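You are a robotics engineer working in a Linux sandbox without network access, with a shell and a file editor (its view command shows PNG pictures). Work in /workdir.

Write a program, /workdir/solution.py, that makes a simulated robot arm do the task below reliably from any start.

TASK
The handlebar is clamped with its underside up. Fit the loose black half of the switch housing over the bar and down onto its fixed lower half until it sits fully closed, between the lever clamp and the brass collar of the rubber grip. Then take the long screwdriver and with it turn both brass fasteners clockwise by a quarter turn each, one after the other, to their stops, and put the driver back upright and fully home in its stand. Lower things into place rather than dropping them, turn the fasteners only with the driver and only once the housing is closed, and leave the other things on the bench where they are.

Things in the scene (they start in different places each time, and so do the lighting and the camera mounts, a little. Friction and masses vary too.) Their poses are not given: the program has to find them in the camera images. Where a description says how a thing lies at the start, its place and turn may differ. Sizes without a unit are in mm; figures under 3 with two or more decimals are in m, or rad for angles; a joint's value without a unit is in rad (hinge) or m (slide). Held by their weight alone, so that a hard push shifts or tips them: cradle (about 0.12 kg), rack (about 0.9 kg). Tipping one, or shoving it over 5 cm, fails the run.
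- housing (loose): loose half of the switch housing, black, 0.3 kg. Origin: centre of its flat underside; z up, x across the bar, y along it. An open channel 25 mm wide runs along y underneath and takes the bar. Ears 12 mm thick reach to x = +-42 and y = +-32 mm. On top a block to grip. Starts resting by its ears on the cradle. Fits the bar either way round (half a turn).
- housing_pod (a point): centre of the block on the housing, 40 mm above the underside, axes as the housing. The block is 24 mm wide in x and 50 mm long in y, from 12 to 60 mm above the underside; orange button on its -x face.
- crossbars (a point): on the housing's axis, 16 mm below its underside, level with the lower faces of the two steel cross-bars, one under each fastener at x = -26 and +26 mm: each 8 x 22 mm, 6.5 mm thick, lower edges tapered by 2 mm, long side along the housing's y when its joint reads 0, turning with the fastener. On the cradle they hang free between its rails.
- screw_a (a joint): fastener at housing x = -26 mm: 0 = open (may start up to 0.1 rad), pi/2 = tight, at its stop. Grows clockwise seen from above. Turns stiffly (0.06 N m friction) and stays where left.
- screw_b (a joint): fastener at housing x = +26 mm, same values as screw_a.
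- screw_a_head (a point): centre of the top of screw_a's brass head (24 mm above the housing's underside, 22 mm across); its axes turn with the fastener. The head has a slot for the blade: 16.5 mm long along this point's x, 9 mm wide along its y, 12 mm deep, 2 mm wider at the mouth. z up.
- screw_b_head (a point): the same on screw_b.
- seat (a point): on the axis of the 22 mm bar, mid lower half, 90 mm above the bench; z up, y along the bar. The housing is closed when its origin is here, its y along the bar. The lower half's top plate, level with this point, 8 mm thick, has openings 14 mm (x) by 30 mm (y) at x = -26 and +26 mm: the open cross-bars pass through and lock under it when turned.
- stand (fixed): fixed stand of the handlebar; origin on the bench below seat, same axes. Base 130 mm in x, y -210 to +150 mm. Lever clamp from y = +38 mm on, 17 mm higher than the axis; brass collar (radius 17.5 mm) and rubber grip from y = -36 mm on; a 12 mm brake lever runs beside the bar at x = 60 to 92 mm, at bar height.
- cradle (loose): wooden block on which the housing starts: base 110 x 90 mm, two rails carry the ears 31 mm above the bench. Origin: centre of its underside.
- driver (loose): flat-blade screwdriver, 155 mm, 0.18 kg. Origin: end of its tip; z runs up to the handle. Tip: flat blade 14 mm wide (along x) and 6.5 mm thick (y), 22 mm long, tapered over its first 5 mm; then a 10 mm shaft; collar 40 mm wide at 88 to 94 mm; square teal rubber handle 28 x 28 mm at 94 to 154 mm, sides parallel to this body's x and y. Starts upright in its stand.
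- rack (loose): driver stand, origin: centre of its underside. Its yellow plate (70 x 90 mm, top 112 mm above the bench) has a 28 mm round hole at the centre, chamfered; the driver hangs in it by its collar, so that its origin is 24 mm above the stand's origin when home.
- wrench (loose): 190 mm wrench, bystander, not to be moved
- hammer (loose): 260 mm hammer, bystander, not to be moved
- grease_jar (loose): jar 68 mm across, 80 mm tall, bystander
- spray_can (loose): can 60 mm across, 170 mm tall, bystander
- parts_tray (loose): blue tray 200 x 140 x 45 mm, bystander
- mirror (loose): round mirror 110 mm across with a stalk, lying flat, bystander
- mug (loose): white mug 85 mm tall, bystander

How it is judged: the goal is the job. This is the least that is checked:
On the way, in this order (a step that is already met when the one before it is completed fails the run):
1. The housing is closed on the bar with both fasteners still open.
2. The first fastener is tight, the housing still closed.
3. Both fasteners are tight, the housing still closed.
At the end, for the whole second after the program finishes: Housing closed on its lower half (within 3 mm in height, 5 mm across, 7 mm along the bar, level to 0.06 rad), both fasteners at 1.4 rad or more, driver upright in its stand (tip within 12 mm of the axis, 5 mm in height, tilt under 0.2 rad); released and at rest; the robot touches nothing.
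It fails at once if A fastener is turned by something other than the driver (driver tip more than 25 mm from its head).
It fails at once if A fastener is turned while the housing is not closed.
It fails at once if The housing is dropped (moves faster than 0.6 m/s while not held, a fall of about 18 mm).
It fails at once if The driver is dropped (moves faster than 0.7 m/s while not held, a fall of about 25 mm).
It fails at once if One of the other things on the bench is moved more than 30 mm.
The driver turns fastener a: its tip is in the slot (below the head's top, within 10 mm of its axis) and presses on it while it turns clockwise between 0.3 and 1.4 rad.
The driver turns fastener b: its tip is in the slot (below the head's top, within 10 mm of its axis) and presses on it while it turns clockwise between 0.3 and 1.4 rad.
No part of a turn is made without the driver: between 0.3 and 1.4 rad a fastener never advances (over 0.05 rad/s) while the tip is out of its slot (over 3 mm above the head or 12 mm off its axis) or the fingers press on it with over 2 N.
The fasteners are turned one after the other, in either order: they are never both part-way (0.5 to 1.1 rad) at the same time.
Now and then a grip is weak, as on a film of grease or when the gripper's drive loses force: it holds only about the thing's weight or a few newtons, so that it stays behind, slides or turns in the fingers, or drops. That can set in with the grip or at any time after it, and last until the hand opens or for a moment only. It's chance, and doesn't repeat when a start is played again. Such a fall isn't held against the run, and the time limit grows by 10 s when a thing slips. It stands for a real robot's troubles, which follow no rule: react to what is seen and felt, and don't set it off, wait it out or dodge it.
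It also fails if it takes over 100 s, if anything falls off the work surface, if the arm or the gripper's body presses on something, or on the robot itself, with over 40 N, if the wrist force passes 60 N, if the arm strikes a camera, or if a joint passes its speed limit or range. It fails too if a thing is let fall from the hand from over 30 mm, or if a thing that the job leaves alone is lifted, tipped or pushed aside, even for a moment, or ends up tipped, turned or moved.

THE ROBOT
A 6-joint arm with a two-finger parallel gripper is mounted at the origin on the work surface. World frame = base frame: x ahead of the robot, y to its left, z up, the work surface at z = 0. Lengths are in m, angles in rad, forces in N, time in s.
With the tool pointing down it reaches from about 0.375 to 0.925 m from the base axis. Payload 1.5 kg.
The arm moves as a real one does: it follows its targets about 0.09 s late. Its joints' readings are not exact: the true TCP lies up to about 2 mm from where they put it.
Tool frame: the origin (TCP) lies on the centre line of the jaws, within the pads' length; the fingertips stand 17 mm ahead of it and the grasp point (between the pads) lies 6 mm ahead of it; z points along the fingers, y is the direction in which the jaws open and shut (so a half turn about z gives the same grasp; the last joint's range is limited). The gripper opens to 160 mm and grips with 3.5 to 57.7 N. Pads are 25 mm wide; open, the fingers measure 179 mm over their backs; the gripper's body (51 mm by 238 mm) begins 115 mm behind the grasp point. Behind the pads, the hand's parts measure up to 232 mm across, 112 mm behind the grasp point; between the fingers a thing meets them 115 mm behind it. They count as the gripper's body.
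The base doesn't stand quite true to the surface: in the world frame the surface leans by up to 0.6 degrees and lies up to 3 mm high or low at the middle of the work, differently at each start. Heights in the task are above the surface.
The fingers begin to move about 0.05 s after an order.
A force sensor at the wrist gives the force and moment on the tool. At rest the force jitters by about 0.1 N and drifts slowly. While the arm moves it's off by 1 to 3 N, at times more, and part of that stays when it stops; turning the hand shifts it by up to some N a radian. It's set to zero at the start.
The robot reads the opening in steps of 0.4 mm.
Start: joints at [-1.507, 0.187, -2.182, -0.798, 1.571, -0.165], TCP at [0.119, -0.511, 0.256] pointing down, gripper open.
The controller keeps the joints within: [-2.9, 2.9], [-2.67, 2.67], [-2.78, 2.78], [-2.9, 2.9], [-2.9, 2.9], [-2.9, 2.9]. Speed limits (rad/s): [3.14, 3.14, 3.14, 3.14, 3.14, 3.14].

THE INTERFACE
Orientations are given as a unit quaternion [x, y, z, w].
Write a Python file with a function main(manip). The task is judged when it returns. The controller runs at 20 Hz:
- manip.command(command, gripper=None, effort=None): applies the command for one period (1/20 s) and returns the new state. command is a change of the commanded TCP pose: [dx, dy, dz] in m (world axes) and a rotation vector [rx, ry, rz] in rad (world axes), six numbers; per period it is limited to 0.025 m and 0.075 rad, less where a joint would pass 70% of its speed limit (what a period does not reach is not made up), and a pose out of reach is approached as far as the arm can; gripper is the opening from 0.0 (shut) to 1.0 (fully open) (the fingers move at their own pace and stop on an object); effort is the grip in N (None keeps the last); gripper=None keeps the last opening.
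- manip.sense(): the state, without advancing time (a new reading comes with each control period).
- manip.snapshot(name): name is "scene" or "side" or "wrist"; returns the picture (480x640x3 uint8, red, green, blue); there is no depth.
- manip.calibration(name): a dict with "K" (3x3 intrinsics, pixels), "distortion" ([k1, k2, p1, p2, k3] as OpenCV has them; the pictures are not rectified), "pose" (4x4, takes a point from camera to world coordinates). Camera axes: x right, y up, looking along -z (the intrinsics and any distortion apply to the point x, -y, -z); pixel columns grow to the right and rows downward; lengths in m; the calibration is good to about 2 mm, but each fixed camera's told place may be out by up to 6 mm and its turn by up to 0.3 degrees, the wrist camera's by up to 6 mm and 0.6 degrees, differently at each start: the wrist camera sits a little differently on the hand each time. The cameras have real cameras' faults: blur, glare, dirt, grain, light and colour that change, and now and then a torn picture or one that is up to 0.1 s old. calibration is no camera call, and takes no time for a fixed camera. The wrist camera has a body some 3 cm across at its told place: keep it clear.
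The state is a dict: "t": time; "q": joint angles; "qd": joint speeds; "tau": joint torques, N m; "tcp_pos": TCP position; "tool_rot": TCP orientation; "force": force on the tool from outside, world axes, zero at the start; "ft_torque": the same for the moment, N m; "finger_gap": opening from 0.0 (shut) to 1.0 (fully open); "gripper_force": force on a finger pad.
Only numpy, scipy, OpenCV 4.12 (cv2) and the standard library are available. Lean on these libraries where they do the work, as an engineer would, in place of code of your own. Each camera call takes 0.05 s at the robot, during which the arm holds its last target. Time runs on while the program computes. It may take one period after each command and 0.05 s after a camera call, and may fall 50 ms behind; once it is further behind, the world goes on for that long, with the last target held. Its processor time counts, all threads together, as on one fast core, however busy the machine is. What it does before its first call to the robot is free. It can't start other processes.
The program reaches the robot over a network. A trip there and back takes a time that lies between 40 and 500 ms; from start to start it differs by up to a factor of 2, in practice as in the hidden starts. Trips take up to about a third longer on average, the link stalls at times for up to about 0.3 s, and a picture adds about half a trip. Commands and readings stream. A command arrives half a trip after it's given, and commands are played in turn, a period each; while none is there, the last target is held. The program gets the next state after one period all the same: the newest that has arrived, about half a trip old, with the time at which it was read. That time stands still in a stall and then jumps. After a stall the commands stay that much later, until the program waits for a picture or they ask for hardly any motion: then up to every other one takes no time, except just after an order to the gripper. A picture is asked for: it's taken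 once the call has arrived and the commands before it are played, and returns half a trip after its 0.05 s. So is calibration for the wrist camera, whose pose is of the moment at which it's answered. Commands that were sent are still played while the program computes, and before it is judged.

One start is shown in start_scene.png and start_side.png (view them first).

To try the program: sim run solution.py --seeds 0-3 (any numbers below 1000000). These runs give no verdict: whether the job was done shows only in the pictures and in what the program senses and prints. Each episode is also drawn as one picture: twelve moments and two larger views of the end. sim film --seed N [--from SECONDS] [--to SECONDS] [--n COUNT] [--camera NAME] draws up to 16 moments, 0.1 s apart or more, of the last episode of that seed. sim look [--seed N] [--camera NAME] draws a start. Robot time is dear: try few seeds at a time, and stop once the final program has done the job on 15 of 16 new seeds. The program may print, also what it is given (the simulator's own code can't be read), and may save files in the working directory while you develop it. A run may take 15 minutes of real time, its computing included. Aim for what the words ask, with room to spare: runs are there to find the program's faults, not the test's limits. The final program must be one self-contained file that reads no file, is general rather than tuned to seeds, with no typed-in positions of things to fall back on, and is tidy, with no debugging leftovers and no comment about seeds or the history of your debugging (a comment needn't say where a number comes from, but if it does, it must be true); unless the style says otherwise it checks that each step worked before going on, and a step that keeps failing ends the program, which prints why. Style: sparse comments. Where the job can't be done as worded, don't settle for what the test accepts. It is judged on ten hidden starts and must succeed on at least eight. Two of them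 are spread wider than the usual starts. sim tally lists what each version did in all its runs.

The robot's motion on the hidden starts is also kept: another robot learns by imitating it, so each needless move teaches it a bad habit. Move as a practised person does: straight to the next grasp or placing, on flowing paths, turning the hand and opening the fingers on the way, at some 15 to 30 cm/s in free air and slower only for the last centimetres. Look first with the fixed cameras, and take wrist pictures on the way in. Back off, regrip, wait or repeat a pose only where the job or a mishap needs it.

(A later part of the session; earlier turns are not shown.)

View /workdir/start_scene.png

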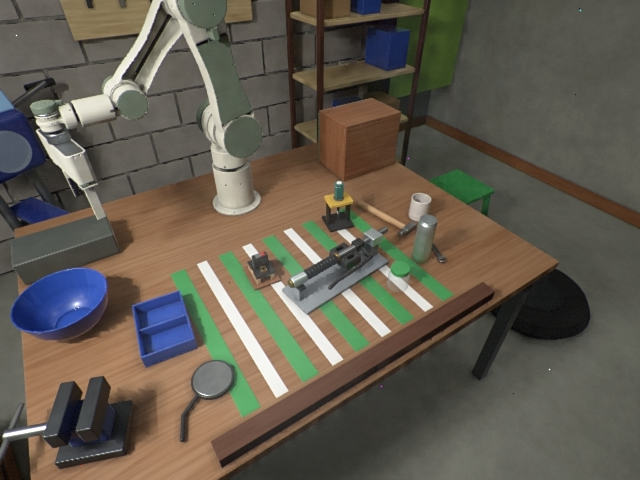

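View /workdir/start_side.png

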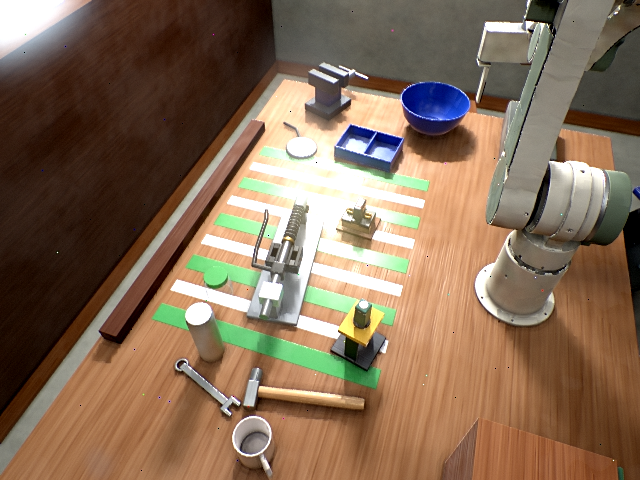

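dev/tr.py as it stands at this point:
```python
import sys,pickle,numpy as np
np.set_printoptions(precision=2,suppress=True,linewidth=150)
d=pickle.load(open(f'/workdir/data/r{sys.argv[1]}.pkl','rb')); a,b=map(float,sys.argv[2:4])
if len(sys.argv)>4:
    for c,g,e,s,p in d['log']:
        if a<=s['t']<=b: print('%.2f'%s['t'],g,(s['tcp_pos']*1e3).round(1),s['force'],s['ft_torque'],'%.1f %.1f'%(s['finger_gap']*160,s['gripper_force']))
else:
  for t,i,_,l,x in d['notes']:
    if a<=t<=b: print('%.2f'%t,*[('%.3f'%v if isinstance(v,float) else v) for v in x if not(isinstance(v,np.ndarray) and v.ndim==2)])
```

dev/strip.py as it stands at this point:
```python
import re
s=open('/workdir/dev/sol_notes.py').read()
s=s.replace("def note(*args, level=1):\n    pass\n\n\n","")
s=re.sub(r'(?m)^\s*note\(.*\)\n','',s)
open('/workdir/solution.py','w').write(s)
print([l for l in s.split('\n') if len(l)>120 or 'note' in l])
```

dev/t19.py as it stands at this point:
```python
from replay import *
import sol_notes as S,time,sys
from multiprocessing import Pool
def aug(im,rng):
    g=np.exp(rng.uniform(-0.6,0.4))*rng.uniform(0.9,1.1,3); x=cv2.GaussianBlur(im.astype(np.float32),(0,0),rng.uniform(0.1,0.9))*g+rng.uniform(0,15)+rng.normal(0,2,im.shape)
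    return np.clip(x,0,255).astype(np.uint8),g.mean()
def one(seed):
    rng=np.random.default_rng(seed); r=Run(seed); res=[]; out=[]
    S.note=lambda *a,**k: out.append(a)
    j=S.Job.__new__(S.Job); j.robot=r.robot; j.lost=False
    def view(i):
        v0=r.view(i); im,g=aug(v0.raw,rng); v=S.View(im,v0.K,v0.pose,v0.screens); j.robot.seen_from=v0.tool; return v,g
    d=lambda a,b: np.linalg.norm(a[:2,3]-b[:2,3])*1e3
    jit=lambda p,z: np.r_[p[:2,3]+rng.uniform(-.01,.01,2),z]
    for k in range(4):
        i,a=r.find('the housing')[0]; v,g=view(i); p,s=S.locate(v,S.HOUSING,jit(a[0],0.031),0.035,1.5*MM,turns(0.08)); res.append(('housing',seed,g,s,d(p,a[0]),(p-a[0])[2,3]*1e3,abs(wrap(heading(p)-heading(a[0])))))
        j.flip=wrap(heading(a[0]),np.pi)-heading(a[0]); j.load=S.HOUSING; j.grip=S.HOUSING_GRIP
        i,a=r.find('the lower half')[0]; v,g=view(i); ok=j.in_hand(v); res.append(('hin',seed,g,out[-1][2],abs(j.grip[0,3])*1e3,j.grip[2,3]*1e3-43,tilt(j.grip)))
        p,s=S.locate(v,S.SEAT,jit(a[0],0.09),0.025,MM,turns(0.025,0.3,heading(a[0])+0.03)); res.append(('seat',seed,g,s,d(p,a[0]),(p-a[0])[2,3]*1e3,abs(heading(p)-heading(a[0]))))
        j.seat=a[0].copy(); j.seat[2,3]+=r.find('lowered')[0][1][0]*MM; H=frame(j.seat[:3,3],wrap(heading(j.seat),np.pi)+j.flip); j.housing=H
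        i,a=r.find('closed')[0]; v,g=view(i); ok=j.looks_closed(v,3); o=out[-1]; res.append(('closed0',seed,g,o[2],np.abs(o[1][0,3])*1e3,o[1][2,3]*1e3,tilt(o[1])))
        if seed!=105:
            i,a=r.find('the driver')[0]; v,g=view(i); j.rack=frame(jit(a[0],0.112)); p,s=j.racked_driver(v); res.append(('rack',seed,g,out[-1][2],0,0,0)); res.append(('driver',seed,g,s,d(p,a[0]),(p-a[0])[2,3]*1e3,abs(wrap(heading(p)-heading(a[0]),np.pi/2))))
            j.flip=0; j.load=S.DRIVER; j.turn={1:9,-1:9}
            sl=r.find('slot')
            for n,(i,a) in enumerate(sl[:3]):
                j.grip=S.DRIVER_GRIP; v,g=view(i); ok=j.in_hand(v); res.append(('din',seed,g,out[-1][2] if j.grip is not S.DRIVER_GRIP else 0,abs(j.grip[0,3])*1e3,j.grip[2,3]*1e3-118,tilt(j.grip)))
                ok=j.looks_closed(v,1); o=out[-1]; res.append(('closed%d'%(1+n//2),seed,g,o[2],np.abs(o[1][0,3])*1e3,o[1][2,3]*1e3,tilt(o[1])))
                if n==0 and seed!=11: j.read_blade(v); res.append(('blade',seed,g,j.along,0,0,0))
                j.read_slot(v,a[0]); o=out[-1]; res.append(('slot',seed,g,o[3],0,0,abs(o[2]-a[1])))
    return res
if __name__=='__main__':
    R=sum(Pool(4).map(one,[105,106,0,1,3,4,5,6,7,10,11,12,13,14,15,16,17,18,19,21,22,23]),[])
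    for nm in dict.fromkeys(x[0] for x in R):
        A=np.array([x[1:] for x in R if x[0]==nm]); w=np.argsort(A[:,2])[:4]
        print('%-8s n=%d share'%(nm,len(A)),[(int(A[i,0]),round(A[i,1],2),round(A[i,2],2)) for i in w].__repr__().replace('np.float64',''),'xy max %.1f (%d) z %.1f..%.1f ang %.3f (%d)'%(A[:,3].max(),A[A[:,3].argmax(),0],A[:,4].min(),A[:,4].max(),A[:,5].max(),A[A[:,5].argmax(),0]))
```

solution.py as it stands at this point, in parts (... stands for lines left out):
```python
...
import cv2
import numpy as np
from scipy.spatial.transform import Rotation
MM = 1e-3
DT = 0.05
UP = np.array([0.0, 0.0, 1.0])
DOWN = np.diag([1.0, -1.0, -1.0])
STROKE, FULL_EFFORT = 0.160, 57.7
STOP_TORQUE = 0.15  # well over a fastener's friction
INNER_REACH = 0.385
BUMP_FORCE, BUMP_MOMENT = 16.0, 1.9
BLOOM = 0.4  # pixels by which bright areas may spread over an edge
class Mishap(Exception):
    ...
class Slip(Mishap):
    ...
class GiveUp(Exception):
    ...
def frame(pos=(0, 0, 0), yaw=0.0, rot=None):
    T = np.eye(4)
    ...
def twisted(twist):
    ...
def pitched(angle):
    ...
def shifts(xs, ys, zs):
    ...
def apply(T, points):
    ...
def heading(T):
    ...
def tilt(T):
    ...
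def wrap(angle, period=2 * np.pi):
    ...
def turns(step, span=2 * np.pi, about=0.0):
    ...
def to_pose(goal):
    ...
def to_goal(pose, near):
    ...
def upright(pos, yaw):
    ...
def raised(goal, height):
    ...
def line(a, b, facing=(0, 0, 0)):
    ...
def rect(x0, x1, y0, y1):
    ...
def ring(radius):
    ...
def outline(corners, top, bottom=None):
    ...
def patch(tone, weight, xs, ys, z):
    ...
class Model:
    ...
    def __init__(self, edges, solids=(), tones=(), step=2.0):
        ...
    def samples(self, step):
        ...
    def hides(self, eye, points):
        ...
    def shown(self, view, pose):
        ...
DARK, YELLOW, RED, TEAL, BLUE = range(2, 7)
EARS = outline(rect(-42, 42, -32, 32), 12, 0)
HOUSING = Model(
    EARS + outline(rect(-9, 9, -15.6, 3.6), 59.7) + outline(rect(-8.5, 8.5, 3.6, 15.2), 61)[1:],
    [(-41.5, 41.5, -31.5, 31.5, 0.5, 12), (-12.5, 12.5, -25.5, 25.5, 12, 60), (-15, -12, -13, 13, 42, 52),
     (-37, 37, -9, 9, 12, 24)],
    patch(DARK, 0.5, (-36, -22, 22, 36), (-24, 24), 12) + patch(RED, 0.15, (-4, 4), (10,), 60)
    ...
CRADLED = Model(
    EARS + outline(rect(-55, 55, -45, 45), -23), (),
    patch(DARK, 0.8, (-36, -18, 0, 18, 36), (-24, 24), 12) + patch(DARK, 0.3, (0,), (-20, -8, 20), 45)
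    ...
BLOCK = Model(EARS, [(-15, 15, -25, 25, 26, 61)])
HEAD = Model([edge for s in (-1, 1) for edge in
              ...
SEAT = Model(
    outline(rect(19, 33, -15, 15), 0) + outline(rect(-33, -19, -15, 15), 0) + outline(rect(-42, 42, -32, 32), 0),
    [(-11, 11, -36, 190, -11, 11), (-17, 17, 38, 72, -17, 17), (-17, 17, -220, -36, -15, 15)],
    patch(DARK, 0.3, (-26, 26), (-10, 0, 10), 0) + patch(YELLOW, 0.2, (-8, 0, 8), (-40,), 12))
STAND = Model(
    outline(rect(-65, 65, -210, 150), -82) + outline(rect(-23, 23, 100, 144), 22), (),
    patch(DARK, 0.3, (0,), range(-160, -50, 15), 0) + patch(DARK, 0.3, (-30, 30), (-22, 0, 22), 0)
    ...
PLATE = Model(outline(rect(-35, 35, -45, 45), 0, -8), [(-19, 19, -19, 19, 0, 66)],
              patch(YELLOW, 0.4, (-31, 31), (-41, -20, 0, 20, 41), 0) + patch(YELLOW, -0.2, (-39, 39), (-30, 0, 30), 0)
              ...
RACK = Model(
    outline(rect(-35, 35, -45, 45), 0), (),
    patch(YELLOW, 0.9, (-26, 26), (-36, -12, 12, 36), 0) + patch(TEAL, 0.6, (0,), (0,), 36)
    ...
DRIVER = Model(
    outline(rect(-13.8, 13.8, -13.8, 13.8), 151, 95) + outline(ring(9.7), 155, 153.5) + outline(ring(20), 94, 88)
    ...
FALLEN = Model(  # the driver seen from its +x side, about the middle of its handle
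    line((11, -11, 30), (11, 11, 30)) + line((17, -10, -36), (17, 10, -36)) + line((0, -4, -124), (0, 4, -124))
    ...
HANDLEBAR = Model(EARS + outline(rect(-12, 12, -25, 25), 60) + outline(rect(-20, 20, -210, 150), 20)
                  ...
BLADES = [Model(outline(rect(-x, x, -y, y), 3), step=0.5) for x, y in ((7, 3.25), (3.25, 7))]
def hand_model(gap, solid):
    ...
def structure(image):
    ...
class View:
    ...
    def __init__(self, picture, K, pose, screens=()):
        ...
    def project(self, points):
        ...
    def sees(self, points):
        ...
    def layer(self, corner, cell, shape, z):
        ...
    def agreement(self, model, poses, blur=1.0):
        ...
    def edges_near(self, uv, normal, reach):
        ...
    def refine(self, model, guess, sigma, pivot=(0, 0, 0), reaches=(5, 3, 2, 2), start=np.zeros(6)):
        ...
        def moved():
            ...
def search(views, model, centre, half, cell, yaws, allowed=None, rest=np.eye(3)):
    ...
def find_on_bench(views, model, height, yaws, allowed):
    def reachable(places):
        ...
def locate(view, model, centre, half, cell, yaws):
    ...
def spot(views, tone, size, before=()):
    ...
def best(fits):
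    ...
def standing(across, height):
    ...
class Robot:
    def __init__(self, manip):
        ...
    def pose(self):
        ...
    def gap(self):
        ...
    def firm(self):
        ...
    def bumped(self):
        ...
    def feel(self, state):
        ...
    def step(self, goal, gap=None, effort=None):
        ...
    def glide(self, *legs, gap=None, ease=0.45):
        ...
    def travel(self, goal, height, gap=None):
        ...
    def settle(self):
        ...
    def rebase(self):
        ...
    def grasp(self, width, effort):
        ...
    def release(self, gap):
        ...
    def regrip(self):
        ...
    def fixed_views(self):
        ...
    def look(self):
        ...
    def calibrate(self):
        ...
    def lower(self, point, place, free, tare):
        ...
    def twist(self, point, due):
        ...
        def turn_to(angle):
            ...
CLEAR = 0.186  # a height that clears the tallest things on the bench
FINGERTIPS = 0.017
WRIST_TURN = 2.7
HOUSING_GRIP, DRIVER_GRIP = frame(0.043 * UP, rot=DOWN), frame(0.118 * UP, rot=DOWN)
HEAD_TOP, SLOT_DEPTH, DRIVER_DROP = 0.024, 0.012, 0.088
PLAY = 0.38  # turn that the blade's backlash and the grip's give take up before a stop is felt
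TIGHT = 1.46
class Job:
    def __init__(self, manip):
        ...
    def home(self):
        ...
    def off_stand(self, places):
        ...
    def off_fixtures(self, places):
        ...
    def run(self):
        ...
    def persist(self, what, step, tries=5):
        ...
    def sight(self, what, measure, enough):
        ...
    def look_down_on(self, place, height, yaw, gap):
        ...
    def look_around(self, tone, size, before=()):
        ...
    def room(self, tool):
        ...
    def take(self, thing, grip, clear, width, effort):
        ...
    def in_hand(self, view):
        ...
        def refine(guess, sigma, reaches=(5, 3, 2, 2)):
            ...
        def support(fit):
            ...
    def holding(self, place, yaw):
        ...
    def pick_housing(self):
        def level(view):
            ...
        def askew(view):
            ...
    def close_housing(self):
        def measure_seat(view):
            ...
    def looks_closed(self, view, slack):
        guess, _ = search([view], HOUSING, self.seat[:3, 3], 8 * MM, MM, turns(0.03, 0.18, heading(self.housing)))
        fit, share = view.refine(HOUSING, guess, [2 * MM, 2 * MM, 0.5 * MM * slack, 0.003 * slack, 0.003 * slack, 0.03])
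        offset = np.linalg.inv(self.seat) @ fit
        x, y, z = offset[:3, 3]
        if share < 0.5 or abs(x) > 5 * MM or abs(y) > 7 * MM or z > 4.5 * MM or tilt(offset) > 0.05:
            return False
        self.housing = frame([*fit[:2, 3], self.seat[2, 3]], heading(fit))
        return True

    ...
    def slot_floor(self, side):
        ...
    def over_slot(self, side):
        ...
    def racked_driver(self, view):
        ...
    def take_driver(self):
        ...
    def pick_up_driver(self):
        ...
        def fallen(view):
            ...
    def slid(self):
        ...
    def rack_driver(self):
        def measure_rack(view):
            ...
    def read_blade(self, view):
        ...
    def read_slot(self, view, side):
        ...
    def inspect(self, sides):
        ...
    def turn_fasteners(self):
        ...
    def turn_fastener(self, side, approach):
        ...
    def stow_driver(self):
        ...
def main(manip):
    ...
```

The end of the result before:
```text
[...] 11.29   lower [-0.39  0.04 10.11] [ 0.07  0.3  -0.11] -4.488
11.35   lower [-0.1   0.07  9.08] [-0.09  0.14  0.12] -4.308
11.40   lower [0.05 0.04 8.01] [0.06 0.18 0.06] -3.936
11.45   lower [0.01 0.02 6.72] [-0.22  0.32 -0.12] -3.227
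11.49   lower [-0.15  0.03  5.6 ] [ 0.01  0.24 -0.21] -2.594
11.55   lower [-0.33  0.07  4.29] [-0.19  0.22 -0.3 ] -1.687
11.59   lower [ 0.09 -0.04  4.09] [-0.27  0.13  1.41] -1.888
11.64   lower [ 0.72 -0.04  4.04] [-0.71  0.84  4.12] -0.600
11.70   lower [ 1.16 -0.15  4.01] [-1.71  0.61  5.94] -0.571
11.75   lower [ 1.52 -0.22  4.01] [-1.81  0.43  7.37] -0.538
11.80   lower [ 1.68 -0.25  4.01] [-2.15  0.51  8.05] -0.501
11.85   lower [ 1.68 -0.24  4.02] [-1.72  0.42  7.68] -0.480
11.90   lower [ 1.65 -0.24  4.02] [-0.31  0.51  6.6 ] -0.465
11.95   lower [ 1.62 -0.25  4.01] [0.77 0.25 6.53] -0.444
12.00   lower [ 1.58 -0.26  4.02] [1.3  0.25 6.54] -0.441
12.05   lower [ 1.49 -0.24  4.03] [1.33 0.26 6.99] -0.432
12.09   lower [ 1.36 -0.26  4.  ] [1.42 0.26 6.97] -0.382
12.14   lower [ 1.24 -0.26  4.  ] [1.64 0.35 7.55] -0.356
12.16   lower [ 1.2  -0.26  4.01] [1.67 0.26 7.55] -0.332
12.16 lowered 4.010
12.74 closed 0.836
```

```bash
cd /workdir/dev && sed -i "s/ j.seat\[2,3\]+=r.find('lowered')\[0\]\[1\]\[0\]\*MM;//" t19.py && python3 t19.py | grep closed; python3 - <<'E'
import pickle,numpy as np
d=pickle.load(open('/workdir/data/r105.pkl','rb'))
print([(round(x[3]['t'],2),round(float(np.linalg.norm(x[3]['force'])))) for x in d['log'] if np.linalg.norm(x[3]['force'])>11])
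E
python3 tr.py 105 12 13.1
```

```text
closed0  n=88 share [(1, (0.75), (0.65)), (1, (1.33), (0.66)), (1, (0.58), (0.69)), (19, (0.68), (0.69))] xy max 3.6 (10) z -3.1..3.2 ang 0.015 (21)
closed1  n=168 share [(18, (0.57), (0.64)), (18, (0.58), (0.69)), (0, (1.54), (0.7)), (3, (0.69), (0.74))] xy max 2.5 (10) z -0.2..0.1 ang 0.002 (4)
closed2  n=84 share [(18, (0.69), (0.62)), (10, (0.72), (0.64)), (10, (1.21), (0.65)), (10, (0.73), (0.66))] xy max 2.0 (12) z -0.1..0.2 ang 0.002 (22)
[(13.03, 15), (13.07, 20), (13.12, 21), (25.68, 12), (25.73, 13)]
12.02   lower [-0.56 -0.02  8.07] [ 0.18  0.14 -0.38] -4.092
12.07   lower [-0.13 -0.08  7.83] [-0.07  0.07  0.14] -4.414
12.12   lower [ 0.33 -0.07  7.24] [0.33 0.06 0.48] -4.299
12.17   lower [ 0.19 -0.08  5.98] [ 0.31  0.09 -0.18] -3.443
12.22   lower [-0.25  0.    4.51] [-0.12 -0.21 -0.05] -2.371
12.27   lower [-0.5   0.07  3.38] [-0.19 -0.17 -0.21] -1.637
12.32   lower [-0.42  0.08  2.7 ] [ 0.01 -0.09 -0.16] -1.362
12.37   lower [-0.22  0.07  2.31] [-0.03 -0.18 -0.13] -1.364
12.43   lower [-0.07  0.07  1.97] [ 0.16 -0.1  -0.08] -1.432
12.46   lower [-0.03  0.07  1.78] [ 0.11 -0.07 -0.08] -1.642
12.47   lower [-0.01  0.06  1.68] [ 0.05 -0.1  -0.06] -1.934
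12.66   lower [0.08 0.05 0.28] [-0.04 -0.18 -0.02] -0.933
12.72   lower [0.3  0.09 0.1 ] [-0.12 -0.13  0.93] -1.161
12.78   lower [0.41 0.08 0.07] [-0.56 -0.36  1.86] -1.530
12.82   lower [0.55 0.07 0.05] [-0.39 -0.23  1.91] -1.905
12.88   lower [ 0.9   0.11 -0.01] [-0.68 -0.29  3.82] -0.600
12.93   lower [ 1.11  0.1  -0.  ] [-0.88 -0.34  4.85] -0.626
12.93 lowered -0.003
```

```bash
cd /workdir/dev && sed -i 's/or z > 4.5 \* MM or tilt/or z > 3.5 * MM or tilt/' sol_notes.py && python3 strip.py && cd .. && sim run solution.py --seeds 200-203 | tee dev/final.log
```

```text
[]
seed 200: ran (38.22 s, 0.66 s of it while the program computed)
  peaks (forces smoothed over 0.04 s; joint_speed as a share of its limit): {'wrist_N': 9.78, 'joint_speed': 0.44}
  printed:
    done: housing closed, both fasteners tight, driver home
seed 201: ran (41.88 s, 0.41 s of it while the program computed)
  peaks (forces smoothed over 0.04 s; joint_speed as a share of its limit): {'wrist_N': 12.8, 'joint_speed': 0.44}
  printed:
    done: housing closed, both fasteners tight, driver home
seed 202: ran (40.33 s, 0.66 s of it while the program computed)
  peaks (forces smoothed over 0.04 s; joint_speed as a share of its limit): {'wrist_N': 13.43, 'joint_speed': 0.44}
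  printed:
    done: housing closed, both fasteners tight, driver home
seed 203: ran (45.76 s, 0.62 s of it while the program computed)
  peaks (forces smoothed over 0.04 s; joint_speed as a share of its limit): {'wrist_N': 13.58, 'joint_speed': 0.44}
  printed:
    done: housing closed, both fasteners tight, driver home
seed 200 drawn, picture: /workdir/pics/film_75_200.png
seed 201 drawn, picture: /workdir/pics/film_75_201.png
seed 202 drawn, picture: /workdir/pics/film_75_202.png
seed 203 drawn, picture: /workdir/pics/film_75_203.png
4 run
```

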